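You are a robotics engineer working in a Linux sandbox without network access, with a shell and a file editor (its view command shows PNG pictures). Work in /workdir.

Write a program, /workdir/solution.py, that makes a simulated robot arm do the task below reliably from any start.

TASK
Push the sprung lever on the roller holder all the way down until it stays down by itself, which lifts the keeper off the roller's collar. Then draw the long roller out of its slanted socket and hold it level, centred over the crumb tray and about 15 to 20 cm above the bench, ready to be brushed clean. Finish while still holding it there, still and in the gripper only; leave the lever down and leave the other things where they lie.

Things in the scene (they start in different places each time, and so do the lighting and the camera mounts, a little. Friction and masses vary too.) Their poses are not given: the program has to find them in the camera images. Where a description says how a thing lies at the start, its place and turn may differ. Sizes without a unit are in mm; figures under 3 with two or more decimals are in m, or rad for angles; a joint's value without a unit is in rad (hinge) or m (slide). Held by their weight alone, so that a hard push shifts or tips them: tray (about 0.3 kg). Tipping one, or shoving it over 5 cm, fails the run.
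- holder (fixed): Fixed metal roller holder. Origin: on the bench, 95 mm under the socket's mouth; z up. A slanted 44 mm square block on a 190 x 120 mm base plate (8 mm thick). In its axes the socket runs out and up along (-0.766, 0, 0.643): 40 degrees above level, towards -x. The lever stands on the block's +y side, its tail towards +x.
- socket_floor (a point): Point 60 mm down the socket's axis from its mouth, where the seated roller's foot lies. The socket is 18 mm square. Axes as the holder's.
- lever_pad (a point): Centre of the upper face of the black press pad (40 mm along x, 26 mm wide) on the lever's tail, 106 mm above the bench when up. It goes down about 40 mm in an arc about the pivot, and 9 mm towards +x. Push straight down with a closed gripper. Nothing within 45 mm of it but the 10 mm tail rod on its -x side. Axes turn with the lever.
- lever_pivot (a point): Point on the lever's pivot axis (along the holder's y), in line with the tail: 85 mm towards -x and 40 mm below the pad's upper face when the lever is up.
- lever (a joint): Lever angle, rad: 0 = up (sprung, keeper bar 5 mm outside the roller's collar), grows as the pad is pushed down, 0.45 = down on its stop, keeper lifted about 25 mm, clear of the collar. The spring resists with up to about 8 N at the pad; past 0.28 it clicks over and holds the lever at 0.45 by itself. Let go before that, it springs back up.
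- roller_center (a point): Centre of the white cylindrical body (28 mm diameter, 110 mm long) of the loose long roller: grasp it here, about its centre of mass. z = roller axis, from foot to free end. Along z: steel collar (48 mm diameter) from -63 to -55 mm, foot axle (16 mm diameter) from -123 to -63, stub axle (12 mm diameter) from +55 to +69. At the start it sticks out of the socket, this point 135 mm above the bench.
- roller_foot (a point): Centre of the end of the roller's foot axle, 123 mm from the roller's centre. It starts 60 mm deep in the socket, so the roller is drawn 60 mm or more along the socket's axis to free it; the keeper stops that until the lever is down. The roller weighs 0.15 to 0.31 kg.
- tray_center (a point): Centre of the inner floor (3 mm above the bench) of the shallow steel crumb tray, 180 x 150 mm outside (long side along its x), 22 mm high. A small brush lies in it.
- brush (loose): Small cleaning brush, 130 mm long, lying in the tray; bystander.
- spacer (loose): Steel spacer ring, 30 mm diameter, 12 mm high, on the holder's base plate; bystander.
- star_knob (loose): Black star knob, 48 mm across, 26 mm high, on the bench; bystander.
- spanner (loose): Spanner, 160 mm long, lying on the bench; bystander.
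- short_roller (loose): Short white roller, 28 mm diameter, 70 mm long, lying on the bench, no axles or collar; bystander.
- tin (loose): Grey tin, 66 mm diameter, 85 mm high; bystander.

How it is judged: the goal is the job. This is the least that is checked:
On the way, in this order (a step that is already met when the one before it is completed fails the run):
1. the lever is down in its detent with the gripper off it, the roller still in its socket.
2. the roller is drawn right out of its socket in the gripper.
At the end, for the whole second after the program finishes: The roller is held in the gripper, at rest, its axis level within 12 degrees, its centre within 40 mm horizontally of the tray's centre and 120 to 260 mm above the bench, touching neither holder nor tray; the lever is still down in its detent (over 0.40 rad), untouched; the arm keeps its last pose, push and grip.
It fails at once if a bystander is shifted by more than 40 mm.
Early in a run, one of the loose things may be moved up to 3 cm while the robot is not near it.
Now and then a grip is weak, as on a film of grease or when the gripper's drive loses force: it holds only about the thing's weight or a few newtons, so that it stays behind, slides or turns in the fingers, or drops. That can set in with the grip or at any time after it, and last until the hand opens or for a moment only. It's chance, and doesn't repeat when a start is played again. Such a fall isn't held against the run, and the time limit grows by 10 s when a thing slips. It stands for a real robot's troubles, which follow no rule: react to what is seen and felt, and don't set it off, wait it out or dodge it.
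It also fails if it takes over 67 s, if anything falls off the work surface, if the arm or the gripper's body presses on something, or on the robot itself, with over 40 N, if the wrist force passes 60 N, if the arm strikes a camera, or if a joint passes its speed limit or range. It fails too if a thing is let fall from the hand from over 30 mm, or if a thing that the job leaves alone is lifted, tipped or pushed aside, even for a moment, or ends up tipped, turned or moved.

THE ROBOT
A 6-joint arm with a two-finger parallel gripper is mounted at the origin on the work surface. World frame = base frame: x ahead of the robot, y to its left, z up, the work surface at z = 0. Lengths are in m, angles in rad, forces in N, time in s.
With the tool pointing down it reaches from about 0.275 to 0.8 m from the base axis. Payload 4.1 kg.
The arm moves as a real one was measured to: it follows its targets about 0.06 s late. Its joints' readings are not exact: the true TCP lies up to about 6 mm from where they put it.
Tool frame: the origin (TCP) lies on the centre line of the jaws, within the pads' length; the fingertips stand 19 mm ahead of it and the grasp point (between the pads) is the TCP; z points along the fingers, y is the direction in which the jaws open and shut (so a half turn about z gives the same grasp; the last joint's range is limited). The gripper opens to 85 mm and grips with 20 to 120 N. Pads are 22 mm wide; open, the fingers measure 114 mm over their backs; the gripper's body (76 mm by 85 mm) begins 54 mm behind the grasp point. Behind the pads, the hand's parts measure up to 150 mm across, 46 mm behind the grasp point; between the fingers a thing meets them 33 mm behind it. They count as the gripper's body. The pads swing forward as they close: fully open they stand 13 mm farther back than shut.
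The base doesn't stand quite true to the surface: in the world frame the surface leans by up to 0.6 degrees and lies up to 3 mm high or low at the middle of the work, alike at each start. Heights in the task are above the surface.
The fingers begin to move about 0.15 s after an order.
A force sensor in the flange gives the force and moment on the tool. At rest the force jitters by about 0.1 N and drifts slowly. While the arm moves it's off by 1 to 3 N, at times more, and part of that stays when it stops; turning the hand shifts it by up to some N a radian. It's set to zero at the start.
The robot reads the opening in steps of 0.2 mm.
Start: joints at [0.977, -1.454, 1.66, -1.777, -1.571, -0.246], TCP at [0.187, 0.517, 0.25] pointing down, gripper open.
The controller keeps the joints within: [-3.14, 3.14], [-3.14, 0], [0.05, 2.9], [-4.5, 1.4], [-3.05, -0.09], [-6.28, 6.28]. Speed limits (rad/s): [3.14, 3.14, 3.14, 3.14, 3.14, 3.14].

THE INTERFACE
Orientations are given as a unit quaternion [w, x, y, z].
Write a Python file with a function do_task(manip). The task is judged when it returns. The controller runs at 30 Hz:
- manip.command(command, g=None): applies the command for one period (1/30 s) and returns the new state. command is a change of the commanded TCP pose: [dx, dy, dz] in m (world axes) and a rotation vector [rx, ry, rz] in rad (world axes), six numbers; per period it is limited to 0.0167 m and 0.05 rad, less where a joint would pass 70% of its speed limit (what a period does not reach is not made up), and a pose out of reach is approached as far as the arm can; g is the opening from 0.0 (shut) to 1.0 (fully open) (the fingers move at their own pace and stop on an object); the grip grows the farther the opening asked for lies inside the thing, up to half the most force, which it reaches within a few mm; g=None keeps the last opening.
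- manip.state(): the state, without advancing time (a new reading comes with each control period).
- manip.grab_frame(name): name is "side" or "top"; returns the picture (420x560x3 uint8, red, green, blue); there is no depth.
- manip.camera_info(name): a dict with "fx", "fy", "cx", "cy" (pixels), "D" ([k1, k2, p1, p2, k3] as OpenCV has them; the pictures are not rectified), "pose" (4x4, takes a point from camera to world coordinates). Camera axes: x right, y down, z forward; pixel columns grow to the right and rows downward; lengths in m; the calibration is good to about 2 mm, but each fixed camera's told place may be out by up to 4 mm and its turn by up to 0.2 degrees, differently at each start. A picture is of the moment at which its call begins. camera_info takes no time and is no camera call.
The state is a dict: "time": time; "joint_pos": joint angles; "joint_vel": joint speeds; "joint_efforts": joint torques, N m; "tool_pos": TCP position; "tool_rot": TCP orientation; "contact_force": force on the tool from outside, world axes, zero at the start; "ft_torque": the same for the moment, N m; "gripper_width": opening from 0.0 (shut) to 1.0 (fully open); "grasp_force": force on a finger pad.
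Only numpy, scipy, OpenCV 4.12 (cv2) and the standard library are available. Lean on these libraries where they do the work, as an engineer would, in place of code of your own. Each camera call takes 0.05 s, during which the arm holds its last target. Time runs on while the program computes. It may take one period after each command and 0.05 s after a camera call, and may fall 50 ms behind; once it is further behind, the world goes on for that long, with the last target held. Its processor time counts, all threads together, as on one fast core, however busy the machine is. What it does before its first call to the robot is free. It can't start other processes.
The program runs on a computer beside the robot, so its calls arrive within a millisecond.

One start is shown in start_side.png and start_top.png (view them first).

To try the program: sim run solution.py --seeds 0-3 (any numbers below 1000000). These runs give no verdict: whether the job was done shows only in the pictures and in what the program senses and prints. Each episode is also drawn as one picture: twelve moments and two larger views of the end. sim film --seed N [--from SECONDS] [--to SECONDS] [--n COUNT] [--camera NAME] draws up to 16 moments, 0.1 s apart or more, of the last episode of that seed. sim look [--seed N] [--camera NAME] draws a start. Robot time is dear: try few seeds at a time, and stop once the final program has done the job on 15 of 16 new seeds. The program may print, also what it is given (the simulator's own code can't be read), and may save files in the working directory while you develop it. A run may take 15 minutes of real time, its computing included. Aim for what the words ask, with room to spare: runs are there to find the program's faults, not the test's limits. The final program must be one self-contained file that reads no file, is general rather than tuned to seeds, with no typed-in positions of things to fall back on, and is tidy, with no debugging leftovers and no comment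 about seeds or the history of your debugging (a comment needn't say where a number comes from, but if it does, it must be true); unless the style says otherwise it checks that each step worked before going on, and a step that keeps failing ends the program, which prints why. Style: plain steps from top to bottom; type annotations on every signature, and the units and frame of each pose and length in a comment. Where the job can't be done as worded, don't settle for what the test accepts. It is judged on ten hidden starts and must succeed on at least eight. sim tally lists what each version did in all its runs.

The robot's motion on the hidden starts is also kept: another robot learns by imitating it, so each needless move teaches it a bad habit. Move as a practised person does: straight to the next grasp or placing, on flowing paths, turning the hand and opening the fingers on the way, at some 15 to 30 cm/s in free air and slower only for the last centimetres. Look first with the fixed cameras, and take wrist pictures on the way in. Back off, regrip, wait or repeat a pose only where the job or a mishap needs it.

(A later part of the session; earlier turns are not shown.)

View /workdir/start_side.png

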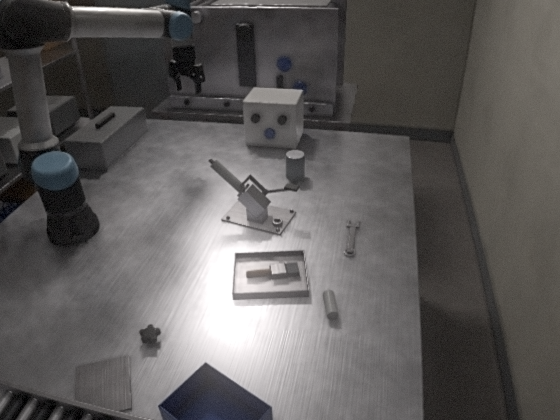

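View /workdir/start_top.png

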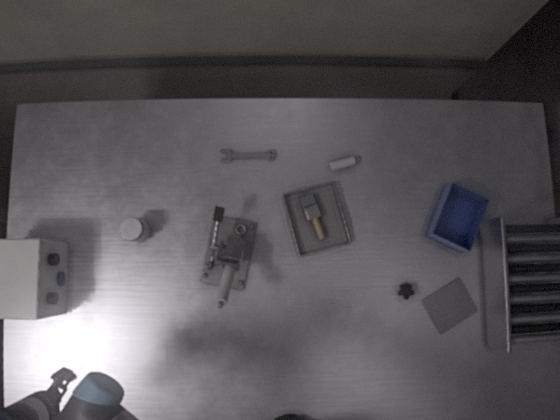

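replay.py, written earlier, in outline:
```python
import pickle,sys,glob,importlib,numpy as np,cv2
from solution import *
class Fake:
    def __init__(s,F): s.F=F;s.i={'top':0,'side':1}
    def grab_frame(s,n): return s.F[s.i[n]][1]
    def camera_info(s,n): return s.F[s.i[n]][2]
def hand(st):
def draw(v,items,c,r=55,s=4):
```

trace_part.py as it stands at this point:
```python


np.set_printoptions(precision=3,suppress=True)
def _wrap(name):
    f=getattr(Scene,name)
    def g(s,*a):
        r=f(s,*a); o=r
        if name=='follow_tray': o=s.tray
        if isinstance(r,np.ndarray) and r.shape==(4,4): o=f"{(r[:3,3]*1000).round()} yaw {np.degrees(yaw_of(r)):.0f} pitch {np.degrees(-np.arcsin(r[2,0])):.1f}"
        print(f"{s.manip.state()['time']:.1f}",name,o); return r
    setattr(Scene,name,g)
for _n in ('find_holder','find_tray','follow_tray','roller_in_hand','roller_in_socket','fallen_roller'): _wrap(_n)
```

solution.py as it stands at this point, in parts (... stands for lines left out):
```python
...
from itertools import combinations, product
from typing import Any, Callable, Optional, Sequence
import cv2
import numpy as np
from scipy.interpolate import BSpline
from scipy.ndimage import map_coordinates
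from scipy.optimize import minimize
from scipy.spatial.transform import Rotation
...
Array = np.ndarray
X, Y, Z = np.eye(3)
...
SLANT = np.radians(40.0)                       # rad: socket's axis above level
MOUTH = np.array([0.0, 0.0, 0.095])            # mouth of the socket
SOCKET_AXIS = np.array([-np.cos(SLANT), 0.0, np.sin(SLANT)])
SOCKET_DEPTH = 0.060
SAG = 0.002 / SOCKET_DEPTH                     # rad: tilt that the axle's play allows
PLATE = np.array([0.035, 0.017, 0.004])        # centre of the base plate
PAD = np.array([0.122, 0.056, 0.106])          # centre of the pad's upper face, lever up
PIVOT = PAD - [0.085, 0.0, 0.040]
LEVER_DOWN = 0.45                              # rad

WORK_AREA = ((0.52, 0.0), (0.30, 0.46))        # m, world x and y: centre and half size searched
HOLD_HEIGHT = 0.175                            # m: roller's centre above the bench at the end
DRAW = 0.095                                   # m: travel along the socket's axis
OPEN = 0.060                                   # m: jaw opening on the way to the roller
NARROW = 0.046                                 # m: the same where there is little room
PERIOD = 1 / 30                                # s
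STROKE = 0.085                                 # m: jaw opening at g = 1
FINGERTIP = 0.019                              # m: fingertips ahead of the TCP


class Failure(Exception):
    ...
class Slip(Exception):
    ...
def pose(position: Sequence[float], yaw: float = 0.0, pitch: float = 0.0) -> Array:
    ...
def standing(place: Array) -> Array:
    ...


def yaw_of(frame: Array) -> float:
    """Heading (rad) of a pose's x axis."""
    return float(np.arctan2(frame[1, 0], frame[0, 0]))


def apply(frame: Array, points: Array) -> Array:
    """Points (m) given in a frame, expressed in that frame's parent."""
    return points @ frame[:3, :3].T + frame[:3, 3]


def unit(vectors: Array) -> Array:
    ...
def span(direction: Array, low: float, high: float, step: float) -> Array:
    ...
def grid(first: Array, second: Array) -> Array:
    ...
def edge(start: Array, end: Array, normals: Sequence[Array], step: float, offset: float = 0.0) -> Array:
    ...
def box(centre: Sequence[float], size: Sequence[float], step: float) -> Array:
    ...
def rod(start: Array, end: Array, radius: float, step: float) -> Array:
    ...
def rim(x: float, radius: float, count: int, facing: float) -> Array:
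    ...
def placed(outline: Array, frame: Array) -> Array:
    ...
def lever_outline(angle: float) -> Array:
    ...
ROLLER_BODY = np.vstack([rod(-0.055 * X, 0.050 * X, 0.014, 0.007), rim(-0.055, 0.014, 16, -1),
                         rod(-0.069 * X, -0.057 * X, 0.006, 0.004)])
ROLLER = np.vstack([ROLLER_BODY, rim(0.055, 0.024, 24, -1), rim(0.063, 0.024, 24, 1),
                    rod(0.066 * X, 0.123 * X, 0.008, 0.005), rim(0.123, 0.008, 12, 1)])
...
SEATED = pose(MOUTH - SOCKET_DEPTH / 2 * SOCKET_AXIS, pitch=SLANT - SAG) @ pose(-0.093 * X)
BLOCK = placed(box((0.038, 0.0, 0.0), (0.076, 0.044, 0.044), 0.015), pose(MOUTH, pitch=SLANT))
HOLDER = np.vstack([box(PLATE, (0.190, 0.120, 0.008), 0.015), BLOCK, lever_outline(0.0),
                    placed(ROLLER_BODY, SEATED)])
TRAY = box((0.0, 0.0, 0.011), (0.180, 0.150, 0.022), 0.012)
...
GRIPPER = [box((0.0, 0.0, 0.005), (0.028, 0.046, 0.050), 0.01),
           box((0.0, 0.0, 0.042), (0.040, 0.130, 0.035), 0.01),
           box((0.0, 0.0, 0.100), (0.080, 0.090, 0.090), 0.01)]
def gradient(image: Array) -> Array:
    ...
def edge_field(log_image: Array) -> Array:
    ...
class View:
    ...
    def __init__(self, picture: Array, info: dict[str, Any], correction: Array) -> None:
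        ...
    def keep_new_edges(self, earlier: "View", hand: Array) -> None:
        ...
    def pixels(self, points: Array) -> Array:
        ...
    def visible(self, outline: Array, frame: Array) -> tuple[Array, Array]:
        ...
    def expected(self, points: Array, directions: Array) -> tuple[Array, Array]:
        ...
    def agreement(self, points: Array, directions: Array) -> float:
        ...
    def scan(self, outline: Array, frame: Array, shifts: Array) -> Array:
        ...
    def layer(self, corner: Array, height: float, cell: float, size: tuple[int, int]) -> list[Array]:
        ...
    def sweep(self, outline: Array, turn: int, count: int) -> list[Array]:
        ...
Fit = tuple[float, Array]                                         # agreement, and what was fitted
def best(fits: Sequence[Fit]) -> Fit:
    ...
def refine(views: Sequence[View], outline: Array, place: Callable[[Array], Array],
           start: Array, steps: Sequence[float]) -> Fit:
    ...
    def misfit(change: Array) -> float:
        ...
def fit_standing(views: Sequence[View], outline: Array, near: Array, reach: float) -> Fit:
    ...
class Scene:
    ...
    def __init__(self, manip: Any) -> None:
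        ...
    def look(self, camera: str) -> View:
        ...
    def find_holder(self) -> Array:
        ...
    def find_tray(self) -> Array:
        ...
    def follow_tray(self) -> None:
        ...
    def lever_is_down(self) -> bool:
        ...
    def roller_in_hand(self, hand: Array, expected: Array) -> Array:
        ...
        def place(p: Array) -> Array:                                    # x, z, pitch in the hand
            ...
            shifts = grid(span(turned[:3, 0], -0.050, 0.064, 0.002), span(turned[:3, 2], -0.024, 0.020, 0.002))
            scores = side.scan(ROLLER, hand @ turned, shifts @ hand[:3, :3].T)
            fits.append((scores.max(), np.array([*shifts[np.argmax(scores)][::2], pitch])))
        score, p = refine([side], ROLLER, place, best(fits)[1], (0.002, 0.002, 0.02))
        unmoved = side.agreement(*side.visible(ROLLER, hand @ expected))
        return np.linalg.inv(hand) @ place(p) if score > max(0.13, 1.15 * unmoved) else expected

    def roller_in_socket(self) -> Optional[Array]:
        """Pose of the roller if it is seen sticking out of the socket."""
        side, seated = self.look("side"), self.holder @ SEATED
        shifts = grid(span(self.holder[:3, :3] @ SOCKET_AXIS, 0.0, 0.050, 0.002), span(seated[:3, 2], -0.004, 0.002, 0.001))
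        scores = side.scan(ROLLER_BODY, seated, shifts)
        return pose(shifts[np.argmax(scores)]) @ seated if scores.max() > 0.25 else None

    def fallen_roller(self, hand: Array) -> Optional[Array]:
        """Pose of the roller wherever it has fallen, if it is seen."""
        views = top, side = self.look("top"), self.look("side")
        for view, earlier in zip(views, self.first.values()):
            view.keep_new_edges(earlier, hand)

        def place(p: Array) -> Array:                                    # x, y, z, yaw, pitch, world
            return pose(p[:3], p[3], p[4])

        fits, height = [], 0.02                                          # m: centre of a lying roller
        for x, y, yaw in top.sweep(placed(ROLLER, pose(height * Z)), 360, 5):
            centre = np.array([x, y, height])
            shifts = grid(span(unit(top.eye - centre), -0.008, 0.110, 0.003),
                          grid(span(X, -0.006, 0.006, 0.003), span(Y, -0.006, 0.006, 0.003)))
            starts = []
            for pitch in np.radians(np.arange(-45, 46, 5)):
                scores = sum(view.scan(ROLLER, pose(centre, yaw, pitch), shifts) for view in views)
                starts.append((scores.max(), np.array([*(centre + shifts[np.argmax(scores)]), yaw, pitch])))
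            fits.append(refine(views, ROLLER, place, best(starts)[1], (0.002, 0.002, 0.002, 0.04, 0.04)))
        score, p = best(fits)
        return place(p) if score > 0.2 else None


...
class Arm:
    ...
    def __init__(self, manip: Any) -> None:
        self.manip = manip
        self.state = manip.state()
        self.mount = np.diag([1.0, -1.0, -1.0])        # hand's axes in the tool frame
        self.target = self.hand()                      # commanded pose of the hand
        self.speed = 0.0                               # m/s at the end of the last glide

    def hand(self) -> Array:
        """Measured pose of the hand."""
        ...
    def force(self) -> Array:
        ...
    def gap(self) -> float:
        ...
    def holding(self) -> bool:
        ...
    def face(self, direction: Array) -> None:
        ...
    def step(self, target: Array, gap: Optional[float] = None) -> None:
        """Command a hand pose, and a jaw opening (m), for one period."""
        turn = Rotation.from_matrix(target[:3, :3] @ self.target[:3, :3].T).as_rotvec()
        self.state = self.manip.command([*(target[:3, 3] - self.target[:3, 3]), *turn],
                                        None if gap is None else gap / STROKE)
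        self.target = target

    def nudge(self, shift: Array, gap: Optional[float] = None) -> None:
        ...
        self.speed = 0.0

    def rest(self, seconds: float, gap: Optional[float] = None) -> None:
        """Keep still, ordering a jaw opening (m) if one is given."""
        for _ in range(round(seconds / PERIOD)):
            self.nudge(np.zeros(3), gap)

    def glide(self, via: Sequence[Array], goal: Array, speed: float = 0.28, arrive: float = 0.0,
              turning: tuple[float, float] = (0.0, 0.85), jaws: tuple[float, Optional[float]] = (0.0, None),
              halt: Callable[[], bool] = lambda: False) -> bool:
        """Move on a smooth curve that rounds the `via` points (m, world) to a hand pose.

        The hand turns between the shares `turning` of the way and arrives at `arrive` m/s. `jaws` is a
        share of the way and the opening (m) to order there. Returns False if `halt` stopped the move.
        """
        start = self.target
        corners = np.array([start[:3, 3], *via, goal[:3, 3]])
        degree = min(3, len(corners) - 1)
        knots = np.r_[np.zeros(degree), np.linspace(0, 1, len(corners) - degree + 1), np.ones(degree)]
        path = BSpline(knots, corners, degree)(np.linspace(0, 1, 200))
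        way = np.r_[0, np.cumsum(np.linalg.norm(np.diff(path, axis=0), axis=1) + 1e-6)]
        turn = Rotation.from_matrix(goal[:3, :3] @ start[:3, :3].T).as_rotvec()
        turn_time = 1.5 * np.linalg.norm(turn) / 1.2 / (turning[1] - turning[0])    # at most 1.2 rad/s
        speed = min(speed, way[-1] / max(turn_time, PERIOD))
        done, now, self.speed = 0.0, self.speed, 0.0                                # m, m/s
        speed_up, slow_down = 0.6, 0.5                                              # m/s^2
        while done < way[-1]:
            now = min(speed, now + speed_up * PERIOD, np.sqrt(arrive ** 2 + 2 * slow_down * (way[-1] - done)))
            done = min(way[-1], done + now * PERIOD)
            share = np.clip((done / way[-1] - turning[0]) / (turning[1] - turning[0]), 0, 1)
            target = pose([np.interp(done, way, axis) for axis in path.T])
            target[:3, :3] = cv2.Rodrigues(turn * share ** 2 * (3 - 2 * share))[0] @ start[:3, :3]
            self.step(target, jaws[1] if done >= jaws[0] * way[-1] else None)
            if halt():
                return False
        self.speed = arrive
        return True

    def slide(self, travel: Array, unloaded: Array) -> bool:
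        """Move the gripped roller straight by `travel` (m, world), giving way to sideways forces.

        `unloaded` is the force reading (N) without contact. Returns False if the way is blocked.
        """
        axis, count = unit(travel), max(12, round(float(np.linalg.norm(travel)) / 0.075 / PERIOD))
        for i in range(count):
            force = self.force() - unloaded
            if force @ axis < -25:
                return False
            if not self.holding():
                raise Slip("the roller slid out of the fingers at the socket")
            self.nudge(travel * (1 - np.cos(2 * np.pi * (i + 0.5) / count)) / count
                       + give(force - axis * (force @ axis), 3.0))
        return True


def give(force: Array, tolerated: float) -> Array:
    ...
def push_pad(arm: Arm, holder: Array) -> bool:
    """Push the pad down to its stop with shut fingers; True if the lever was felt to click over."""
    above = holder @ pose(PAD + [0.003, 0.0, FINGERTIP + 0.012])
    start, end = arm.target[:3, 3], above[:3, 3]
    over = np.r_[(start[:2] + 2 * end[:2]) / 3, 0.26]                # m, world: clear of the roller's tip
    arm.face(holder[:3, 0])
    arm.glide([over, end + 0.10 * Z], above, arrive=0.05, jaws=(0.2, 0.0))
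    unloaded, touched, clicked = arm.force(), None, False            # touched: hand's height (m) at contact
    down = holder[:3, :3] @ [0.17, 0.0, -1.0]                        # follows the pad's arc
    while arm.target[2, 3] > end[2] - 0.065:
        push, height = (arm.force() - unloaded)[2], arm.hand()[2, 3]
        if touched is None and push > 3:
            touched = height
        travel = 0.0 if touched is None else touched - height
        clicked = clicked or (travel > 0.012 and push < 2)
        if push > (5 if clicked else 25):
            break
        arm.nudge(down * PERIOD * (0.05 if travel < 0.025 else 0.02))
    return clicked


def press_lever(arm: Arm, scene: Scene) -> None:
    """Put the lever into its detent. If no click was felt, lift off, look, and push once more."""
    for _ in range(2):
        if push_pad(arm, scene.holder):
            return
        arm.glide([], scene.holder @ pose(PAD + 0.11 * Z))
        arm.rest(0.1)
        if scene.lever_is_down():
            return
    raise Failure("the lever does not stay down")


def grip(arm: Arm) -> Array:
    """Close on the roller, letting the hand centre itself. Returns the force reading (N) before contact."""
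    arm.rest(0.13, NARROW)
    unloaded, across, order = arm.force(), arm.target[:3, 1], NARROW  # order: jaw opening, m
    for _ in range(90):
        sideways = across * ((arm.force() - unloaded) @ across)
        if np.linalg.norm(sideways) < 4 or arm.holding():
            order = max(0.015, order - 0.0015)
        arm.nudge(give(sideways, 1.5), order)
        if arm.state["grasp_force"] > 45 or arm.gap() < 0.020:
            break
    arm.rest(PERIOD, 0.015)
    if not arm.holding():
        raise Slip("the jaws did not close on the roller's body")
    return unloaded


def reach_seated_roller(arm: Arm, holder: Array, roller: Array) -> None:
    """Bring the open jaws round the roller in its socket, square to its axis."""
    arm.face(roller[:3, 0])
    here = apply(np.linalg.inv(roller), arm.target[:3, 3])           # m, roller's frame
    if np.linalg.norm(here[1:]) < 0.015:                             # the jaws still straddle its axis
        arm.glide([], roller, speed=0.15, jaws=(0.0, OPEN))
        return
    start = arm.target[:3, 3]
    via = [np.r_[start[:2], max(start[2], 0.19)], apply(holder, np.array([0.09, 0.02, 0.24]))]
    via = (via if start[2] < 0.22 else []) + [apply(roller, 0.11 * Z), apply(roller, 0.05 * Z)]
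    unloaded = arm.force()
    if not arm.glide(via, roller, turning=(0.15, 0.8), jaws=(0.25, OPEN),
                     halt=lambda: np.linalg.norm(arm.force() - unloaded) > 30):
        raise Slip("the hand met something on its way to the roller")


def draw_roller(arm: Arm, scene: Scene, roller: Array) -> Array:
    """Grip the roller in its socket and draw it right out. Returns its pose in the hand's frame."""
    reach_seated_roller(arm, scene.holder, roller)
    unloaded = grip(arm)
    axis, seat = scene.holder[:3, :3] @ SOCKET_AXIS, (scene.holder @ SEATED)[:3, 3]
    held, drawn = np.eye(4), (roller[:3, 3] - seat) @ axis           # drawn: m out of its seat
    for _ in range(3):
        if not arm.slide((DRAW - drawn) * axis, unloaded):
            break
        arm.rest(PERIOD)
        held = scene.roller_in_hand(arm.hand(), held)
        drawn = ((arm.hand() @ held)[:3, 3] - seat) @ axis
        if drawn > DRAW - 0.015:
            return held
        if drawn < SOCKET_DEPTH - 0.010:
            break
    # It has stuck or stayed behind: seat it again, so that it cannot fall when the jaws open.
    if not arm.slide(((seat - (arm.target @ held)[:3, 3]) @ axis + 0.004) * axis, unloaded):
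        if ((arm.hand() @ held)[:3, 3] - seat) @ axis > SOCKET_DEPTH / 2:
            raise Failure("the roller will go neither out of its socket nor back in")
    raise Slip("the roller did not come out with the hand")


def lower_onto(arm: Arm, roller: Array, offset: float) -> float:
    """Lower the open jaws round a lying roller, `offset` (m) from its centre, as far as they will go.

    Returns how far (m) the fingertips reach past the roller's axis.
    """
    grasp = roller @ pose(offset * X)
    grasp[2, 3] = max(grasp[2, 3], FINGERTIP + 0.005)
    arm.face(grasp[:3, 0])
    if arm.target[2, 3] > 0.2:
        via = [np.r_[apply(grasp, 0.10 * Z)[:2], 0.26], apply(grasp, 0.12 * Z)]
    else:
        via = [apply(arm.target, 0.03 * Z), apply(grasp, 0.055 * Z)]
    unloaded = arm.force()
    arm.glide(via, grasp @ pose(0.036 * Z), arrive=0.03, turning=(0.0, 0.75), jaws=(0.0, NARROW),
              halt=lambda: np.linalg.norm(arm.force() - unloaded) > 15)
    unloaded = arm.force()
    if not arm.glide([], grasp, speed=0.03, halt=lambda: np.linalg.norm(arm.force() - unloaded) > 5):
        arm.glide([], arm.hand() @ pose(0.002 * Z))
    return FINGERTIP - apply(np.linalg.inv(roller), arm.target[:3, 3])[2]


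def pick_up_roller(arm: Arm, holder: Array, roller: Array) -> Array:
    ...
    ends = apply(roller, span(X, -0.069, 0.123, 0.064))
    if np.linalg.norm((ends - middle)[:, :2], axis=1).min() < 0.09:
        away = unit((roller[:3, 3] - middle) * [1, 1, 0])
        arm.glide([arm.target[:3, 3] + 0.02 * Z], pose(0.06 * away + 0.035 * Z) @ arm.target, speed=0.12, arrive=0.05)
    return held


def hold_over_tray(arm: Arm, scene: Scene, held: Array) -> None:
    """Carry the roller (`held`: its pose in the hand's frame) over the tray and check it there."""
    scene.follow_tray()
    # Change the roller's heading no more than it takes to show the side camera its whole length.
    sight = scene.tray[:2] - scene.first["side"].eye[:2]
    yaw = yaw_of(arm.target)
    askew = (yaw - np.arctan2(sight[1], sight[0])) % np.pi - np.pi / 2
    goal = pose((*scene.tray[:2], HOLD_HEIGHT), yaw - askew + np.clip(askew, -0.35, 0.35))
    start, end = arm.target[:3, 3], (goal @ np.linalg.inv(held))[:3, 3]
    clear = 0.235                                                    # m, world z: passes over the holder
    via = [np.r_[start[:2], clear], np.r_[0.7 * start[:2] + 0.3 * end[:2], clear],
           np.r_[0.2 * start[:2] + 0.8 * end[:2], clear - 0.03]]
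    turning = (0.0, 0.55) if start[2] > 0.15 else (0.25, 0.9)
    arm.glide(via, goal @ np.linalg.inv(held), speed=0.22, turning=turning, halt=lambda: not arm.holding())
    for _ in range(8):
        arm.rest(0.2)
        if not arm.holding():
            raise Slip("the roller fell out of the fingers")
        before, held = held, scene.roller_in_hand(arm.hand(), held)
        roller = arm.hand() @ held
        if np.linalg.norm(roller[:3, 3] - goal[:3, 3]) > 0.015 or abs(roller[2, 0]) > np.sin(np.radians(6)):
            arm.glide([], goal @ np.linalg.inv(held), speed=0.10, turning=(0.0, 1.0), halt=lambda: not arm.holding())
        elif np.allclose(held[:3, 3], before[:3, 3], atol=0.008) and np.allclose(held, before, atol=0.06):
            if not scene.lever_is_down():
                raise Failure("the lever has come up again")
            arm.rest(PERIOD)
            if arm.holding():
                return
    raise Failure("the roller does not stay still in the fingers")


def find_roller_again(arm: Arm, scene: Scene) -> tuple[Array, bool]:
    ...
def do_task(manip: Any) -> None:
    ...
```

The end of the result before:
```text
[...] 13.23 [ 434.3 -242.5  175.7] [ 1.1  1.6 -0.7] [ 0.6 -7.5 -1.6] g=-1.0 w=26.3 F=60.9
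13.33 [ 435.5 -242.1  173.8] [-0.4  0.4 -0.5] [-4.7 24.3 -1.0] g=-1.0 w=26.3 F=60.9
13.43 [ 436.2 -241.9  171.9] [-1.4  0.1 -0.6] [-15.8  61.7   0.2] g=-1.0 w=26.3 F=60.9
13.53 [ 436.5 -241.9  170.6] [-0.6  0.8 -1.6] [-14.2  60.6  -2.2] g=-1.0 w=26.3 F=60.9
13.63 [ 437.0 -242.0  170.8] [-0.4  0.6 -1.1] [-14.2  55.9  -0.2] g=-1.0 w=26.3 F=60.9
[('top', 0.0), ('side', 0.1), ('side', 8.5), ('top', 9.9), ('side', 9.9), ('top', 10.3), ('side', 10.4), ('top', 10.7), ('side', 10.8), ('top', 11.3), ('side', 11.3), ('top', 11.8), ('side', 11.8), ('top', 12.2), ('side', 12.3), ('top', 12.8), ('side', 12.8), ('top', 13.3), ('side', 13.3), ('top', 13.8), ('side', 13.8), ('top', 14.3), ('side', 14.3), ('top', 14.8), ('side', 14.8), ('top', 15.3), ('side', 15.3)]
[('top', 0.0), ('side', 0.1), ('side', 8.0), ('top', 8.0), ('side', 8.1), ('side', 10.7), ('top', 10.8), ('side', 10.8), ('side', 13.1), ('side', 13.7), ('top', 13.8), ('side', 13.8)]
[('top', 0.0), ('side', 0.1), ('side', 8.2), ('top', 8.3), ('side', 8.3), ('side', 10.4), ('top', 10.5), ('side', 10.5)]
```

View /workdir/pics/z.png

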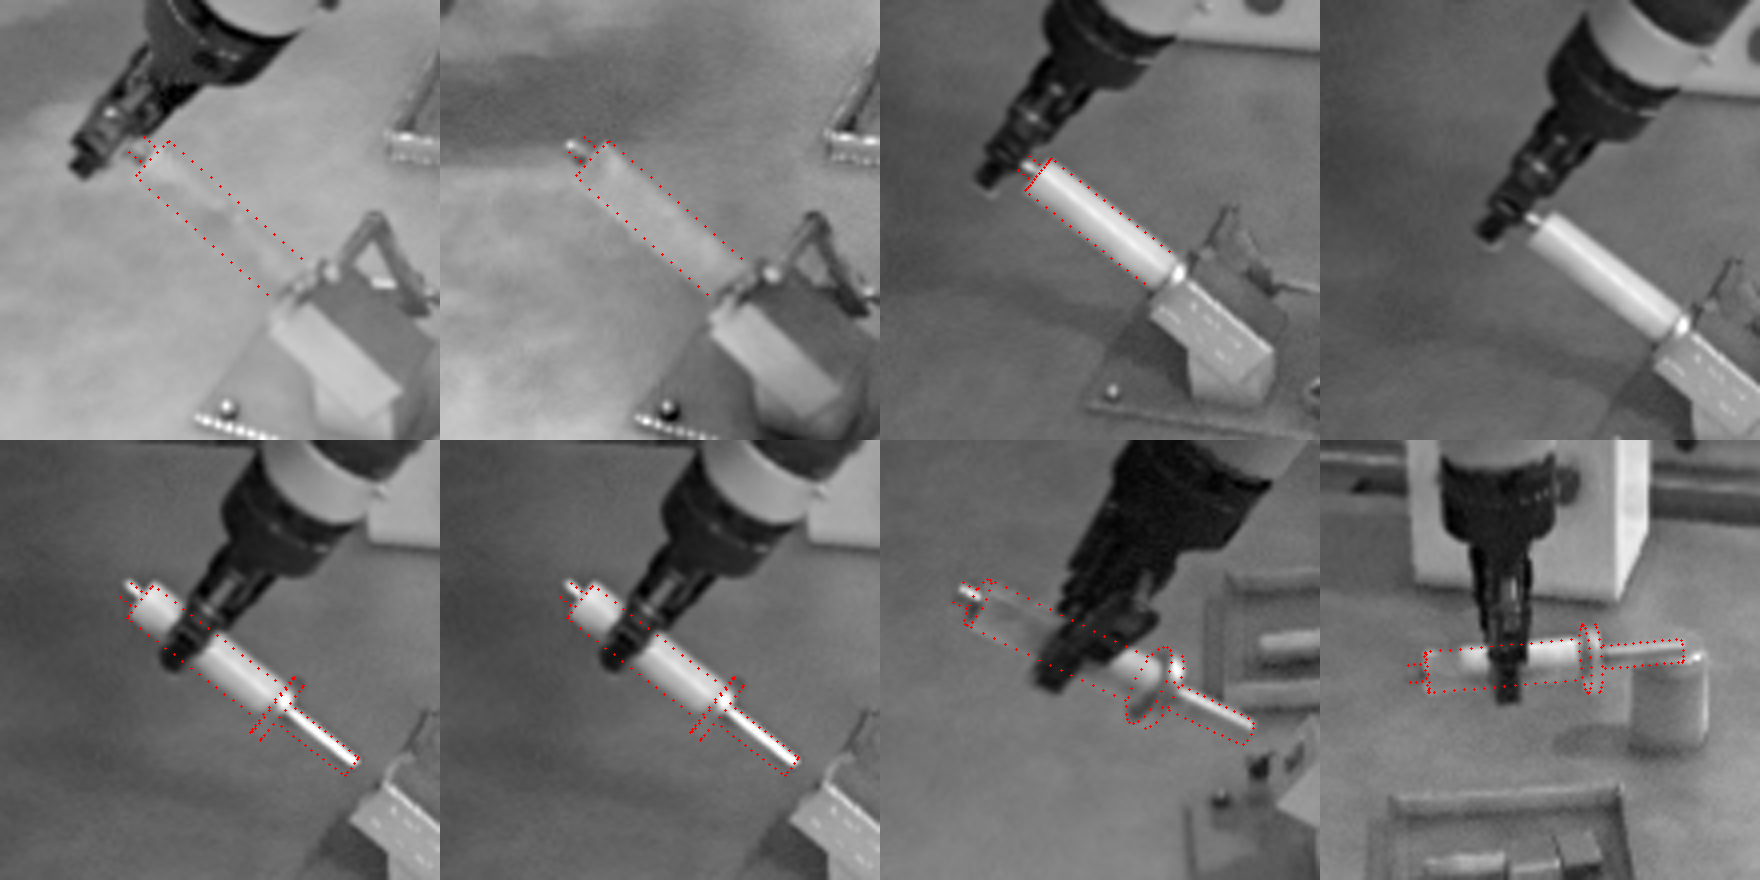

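```bash
cd /workdir; python3 - <<'E'
s=open('solution.py').read()
def rep(a,b):
    global s
    assert s.count(a)==1,a
    s=s.replace(a,b)
def between(a,b,new):
    global s
    i=s.index(a);j=s.index(b,i) if b else len(s);s=s[:i]+new+s[j:]
rep('''def apply(frame''','''def alike(first: Array, second: Array, distance: float, degrees: float) -> bool:
    """Whether two poses agree within a distance (m) and, in their x axes, within an angle."""
    return bool(np.linalg.norm(first[:3, 3] - second[:3, 3]) < distance
                and first[:3, 0] @ second[:3, 0] > np.cos(np.radians(degrees)))


def apply(frame''')
between("    def roller_in_socket","    def fallen_roller",'''    def roller_is_seated(self) -> bool:
        """Whether the roller shows in or just out of its seat about as clearly as it did at first."""
        shifts = span(self.holder[:3, :3] @ SOCKET_AXIS, -0.004, 0.040, 0.002)
        slack = grid(span(X, -0.006, 0.006, 0.002), span(Y, -0.006, 0.006, 0.002))
        then, now = (sum(view.scan(ROLLER_BODY, self.holder @ SEATED, grid(shifts, slack)).max() for view in views)
                     for views in (self.first.values(), (self.look("top"), self.look("side"))))
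        return now > 0.65 * then

    def clear_spot(self, hand: Array) -> Array:
        """Point (m, world) of bare bench near a hand pose, with room for the roller and the fingers."""
        spots = grid(span(X, 0.30, 0.70, 0.02), span(Y, -0.30, 0.30, 0.02))
        room = apply(pose(np.zeros(3), yaw_of(hand)), grid(span(X, -0.13, 0.19, 0.004), span(Y, -0.08, 0.08, 0.004)))
        top = self.first["top"]
        at = top.pixels(grid(spots, room))
        edges = map_coordinates(np.abs(top.field) > 0.5, [at.imag, at.real], order=0, cval=1)
        clutter = edges.reshape(len(spots), -1).mean(1)                  # 1 % weighs as much as 0.2 m of travel
        return spots[np.argmin(20 * clutter + np.linalg.norm((spots - hand[:3, 3])[:, :2], axis=1))]

''')
rep('''        self.speed = 0.0                               # m/s at the end of the last glide
''','''        self.speed = 0.0                               # m/s at the end of the last glide
        self.shift = np.zeros(3)                       # m, world: the last period's move
        self.slack = 0                                 # periods for which the pads have pressed weakly
''')
rep('''        self.state = self.manip.command([*(target[:3, 3] - self.target[:3, 3]), *turn],
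                                        None if gap is None else gap / STROKE)
        self.target = target
''','''        self.shift, self.target = target[:3, 3] - self.target[:3, 3], target
        self.state = self.manip.command([*self.shift, *turn], None if gap is None else gap / STROKE)
        self.slack = self.slack + 1 if self.state["grasp_force"] < 20 else 0
''')
rep('''    def glide(''','''    def brake(self) -> None:
        """Bring an interrupted move to a gentle stop."""
        for shift in np.linspace(self.shift, np.zeros(3), 6)[1:]:
            self.nudge(shift)

    def glide(''')
between("    def slide(","def give(",'''    def slide(self, travel: Array, unloaded: Array, halt: Callable[[], bool] = lambda: False) -> bool:
        """Move the gripped roller straight by `travel` (m, world), giving way to sideways forces.

        `unloaded` is the force reading (N) without contact. Returns False if blocked or halted.
        """
        axis, count = unit(travel), max(14, round(float(np.linalg.norm(travel)) / 0.075 / PERIOD))
        for i in range(count):
            force = self.force() - unloaded
            if force @ axis < -20 or halt():
                return False
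            self.nudge(travel * (1 - np.cos(2 * np.pi * (i + 0.5) / count)) / count
                       + give(force - axis * (force @ axis), 3.0))
        return True


''')
rep('''        if push > (5 if clicked else 25):
            break
        arm.nudge(down * PERIOD * (0.05 if travel < 0.025 else 0.02))
    return clicked
''','''        if push > (5 if clicked else 25):
            return clicked
        arm.nudge(down * PERIOD * (0.05 if travel < 0.025 else 0.02))
    return False
''')
rep("True if the lever was felt to click over.","True if both the click and the stop were felt.")
rep("If no click was felt, lift off, look, and push once more.","If that was not felt, lift off, look, and if need be push once more.")
rep('''        if arm.state["grasp_force"] > 45 or arm.gap() < 0.020:
            break
''','''        if arm.state["grasp_force"] > 45 or arm.gap() < 0.020 or order == 0.010:
            break
''')
rep("order = max(0.015, order - 0.0015)","order = max(0.010, order - 0.0015)")
rep("arm.rest(PERIOD, 0.015)","arm.rest(PERIOD, 0.010)")
between("def reach_seated_roller","def lower_onto",'''def draw_roller(arm: Arm, scene: Scene) -> Array:
    """Grip the roller in its socket and draw it right out. Returns its pose in the hand's frame."""
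    seated, axis = scene.holder @ SEATED, scene.holder[:3, :3] @ SOCKET_AXIS

    def drawn(frame: Array) -> float:
        """How far (m) a pose lies out from the seated roller's, along the socket."""
        return float((frame[:3, 3] - seated[:3, 3]) @ axis)

    def grip_fails() -> bool:
        """The roller has left the pads, or they go slack while the socket can still take it back."""
        return not arm.holding() or (arm.slack > 2 and drawn(arm.target) < SOCKET_DEPTH - 0.010)

    start, unloaded = arm.target[:3, 3], arm.force()
    via = [np.r_[start[:2], max(start[2], 0.19)], apply(scene.holder, np.array([0.09, 0.02, 0.24])),
           apply(seated, 0.11 * Z), apply(seated, 0.05 * Z)]
    arm.face(seated[:3, 0])
    if not arm.glide(via, seated, turning=(0.15, 0.8), jaws=(0.25, OPEN),
                     halt=lambda: np.linalg.norm(arm.force() - unloaded) > 30):
        raise Slip("the hand met something on its way to the roller")
    for _ in range(4):
        unloaded, held = grip(arm), np.eye(4)
        if arm.slide(DRAW * axis, unloaded, grip_fails):
            arm.rest(PERIOD)
            # The fingers may hide much of the roller here, so only a large slip is believed.
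            seen = scene.roller_in_hand(arm.hand(), held)
            held = held if alike(seen, held, 0.018, 12) else seen
            if arm.holding() and drawn(arm.hand() @ held) > SOCKET_DEPTH + 0.005:
                return held
        print("The roller did not come out with the hand: gripping it again.")
        if arm.holding():
            # Seat it first, so that it cannot fall when the jaws open.
            arm.slide(-drawn(arm.target) * axis, unloaded)
            if drawn(arm.target) > SOCKET_DEPTH - 0.008:             # the foot is out, against the block
                arm.slide((DRAW + 0.01 - drawn(arm.target)) * axis, unloaded)
                return held
        arm.rest(0.4, OPEN)
        arm.glide([], seated, speed=0.15)
    raise Failure("the roller does not come out of its socket")


''')
between("def hold_over_tray",None,'''def regrip_on_bench(arm: Arm, scene: Scene, held: Array) -> Array:
    """Lay the weakly held roller on bare bench and grip it anew. Returns its pose in the hand's frame."""
    print("The grip is weak: laying the roller down to grip it again.")
    start, unloaded = arm.target[:3, 3], arm.force()
    spot, height = scene.clear_spot(arm.target), max(start[2], 0.20)         # m, world
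    low = pose(spot + (FINGERTIP + 0.006) * Z, yaw_of(arm.target))

    def stopped() -> bool:
        return not arm.holding() or np.linalg.norm(arm.force() - unloaded) > 14

    via = [np.r_[start[:2], height], spot + height * Z, spot + 0.15 * Z]
    if arm.glide(via, low @ pose(0.03 * Z), speed=0.2, arrive=0.04, turning=(0.0, 0.7), halt=stopped):
        arm.glide([], low, speed=0.04, halt=stopped)
    if not arm.holding():
        raise Slip("the roller fell out of the fingers")
    along = scene.roller_in_hand(arm.hand(), held)[0, 3]                     # m: its centre from the TCP
    if arm.target[2, 3] > 0.045:
        # It has met the bench with one end and holds firmly again, so it is not let go.
        return scene.roller_in_hand(arm.hand(), held)
    arm.rest(0.4, OPEN)
    arm.glide([], arm.hand() @ pose((along, 0.0, 0.001)), speed=0.1)
    grip(arm)
    return pose(-0.007 * Z, pitch=LYING)


def hold_over_tray(arm: Arm, scene: Scene, held: Array) -> Optional[Array]:
    """Carry the roller over the tray and check it there. `held` is its pose in the hand's frame.

    Returns None when the job is done, or the latest `held` if the grip has become too weak to trust.
    """
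    # Change the roller's heading no more than it takes to show the side camera its whole length.
    sight = scene.tray[:2] - scene.first["side"].eye[:2]
    yaw = yaw_of(arm.target)
    askew = (yaw - np.arctan2(sight[1], sight[0])) % np.pi - np.pi / 2
    goal = pose((*scene.tray[:2], HOLD_HEIGHT), yaw - askew + np.clip(askew, -0.35, 0.35))
    start, end = arm.target[:3, 3], (goal @ np.linalg.inv(held))[:3, 3]
    clear = 0.235                                                    # m, world z: passes over the holder
    via = [np.r_[start[:2], clear], np.r_[0.7 * start[:2] + 0.3 * end[:2], clear],
           np.r_[0.2 * start[:2] + 0.8 * end[:2], clear - 0.03]]
    unloaded = arm.force()

    def grip_fails() -> bool:
        if np.linalg.norm(arm.force() - unloaded) > 35:
            raise Failure("the roller has caught on something")
        return not arm.holding() or arm.slack > 8

    turning = (0.0, 0.55) if start[2] > 0.15 else (0.25, 0.9)
    if not arm.glide(via, goal @ np.linalg.inv(held), speed=0.22, turning=turning, halt=grip_fails):
        arm.brake()
    for _ in range(6):
        if not grip_fails():
            arm.rest(0.2)
        if not arm.holding():
            raise Slip("the roller fell out of the fingers")
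        if grip_fails():
            break
        lever_down = scene.lever_is_down()
        before, held = held, scene.roller_in_hand(arm.hand(), held)
        arm.rest(PERIOD)
        if not alike(arm.hand() @ held, goal, 0.015, 6):
            arm.glide([], goal @ np.linalg.inv(held), speed=0.15, turning=(0.0, 1.0), halt=grip_fails)
        elif alike(held, before, 0.012, 4) and arm.holding() and arm.slack == 0:
            if not lever_down:
                raise Failure("the lever has come up again")
            return None
    return held


def find_roller_again(arm: Arm, scene: Scene) -> Optional[Array]:
    """Take the arm out of the cameras' way. Returns the fallen roller's pose, or None if it is seated."""
    arm.rest(0.2, NARROW)
    start = arm.target[:3, 3]
    lookout = pose((0.26, np.copysign(0.26, start[1]), 0.26), yaw_of(arm.target))      # m, world
    arm.glide([apply(arm.target, 0.04 * Z), np.r_[start[:2], 0.26]], lookout, turning=(0.2, 0.9))
    if scene.roller_is_seated():
        return None
    before = None
    for _ in range(16):
        roller = scene.fallen_roller(arm.hand())
        if roller is not None and before is not None and alike(roller, before, 0.004, 5):
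            return roller
        before = roller
    raise Failure("the roller was not found lying still")


def do_task(manip: Any) -> None:
    """Do the job; if the roller slips, take it again."""
    try:
        scene, arm = Scene(manip), Arm(manip)
        press_lever(arm, scene)
        fallen, held = None, None          # the roller's pose on the bench, and in a weak grip
        for _ in range(5):
            try:
                if held is not None:
                    held = regrip_on_bench(arm, scene, held)
                elif fallen is not None:
                    held = pick_up_roller(arm, scene.holder, fallen)
                else:
                    held = draw_roller(arm, scene)
                    scene.follow_tray()
                held = hold_over_tray(arm, scene, held)
                if held is None:
                    print("Done: the roller is held level over the tray and the lever is down.")
                    return
            except Slip as slip:
                print(f"Looking for the roller: {slip}.")
                fallen, held = find_roller_again(arm, scene), None
                scene.follow_tray()
                if not scene.lever_is_down():
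                    press_lever(arm, scene)
                    arm.glide([], pose(0.18 * Z) @ arm.target)
        raise Failure("the roller keeps slipping")
    except Failure as failure:
        print(f"Stopped: {failure}.")
''')
rep('''    along = scene.roller_in_hand(arm.hand(), held)[0, 3]                     # m: its centre from the TCP
    if arm.target[2, 3] > 0.045:
        # It has met the bench with one end and holds firmly again, so it is not let go.
        return scene.roller_in_hand(arm.hand(), held)
    arm.rest(0.4, OPEN)
    arm.glide([], arm.hand() @ pose((along, 0.0, 0.001)), speed=0.1)
''','''    held = scene.roller_in_hand(arm.hand(), held)
    if arm.target[2, 3] > 0.045:                                             # stopped too high to let go
        return held
    arm.rest(0.4, OPEN)
    arm.glide([], arm.hand() @ pose((held[0, 3], 0.0, 0.001)), speed=0.1)
''')
rep("LEVER_DOWN = 0.45                              # rad\n","LEVER_DOWN = 0.45                              # rad\n")
rep("OPEN = 0.060 ","LYING = -np.arcsin(0.010 / 0.110)              # rad: pitch of the roller resting on its collar\nOPEN = 0.060 ")
rep("placed(ROLLER, pose(height * Z))","placed(ROLLER, pose(height * Z, pitch=LYING))")
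open('solution.py','w').write(s)
E
sed -i "s/'roller_in_socket'/'roller_is_seated','clear_spot'/" trace_part.py
python3 - <<'E'
from replay import *
import time
ims=[]
for f in sorted(glob.glob('logs/*.pk')):
    L,F=pickle.load(open(f,'rb'));m=Fake(F);sc=Scene(m)
    out=[]
    for i in range(2,len(F)-1):
        if F[i][0]=='top' and F[i+1][0]=='side' and F[i][3]['tool_pos'][0]<.27:
            m.i={'top':i,'side':i+1};out.append(bool(sc.roller_is_seated()))
    m.i={'top':len(F)-2,'side':len(F)-1}
    h=sc.holder@pose([-.12,0,.2]);t=time.time();sp=sc.clear_spot(h)
    print(f,out[:3],F[-2][0]=='top' and sc.roller_is_seated(),sp,round(time.time()-t,2))
    ims.append(draw(sc.first['top'],[(box((.03,0,0),(.32,.16,.001),.01),pose(sp,yaw_of(h)))],[.5,0,0],r=170,s=1))
sheet(ims[:20],5)
E
```

View /workdir/pics/z.png

```text
logs/452568.pk [] False [ 0.36 -0.2   0.  ] 0.66
logs/455216.pk [] False [0.3  0.04 0.  ] 0.33
logs/455848.pk [False, False, False] False [0.34 0.02 0.  ] 0.54
logs/460096.pk [] False [ 0.3  -0.08  0.  ] 0.27
logs/462295.pk [] False [ 0.38 -0.04  0.  ] 0.49
logs/464159.pk [False, False, False] False [0.4 0.1 0. ] 0.31
logs/464286.pk [] False [0.4  0.02 0.  ] 0.47
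logs/464882.pk [] False [0.54 0.3  0.  ] 0.29
logs/465008.pk [True, True, True] True [ 0.3  -0.26  0.  ] 0.57
logs/469069.pk [] False [0.38 0.08 0.  ] 0.28
logs/470321.pk [] False [0.3 0.3 0. ] 0.49
logs/477158.pk [] False [ 0.42 -0.02  0.  ] 0.28
logs/477174.pk [] False [0.3  0.06 0.  ] 0.4
logs/478140.pk [False, False, False] False [ 0.3  -0.14  0.  ] 0.21
logs/486118.pk [] False [0.34 0.06 0.  ] 0.23
logs/486193.pk [] False [0.3  0.02 0.  ] 0.4
logs/486487.pk [] False [ 0.7  -0.28  0.  ] 0.23
logs/486915.pk [] False [0.38 0.04 0.  ] 0.59
logs/489285.pk [] False [0.3  0.26 0.  ] 0.62
logs/492206.pk [] False [0.3  0.06 0.  ] 0.2
logs/492512.pk [] False [0.48 0.06 0.  ] 0.24
```

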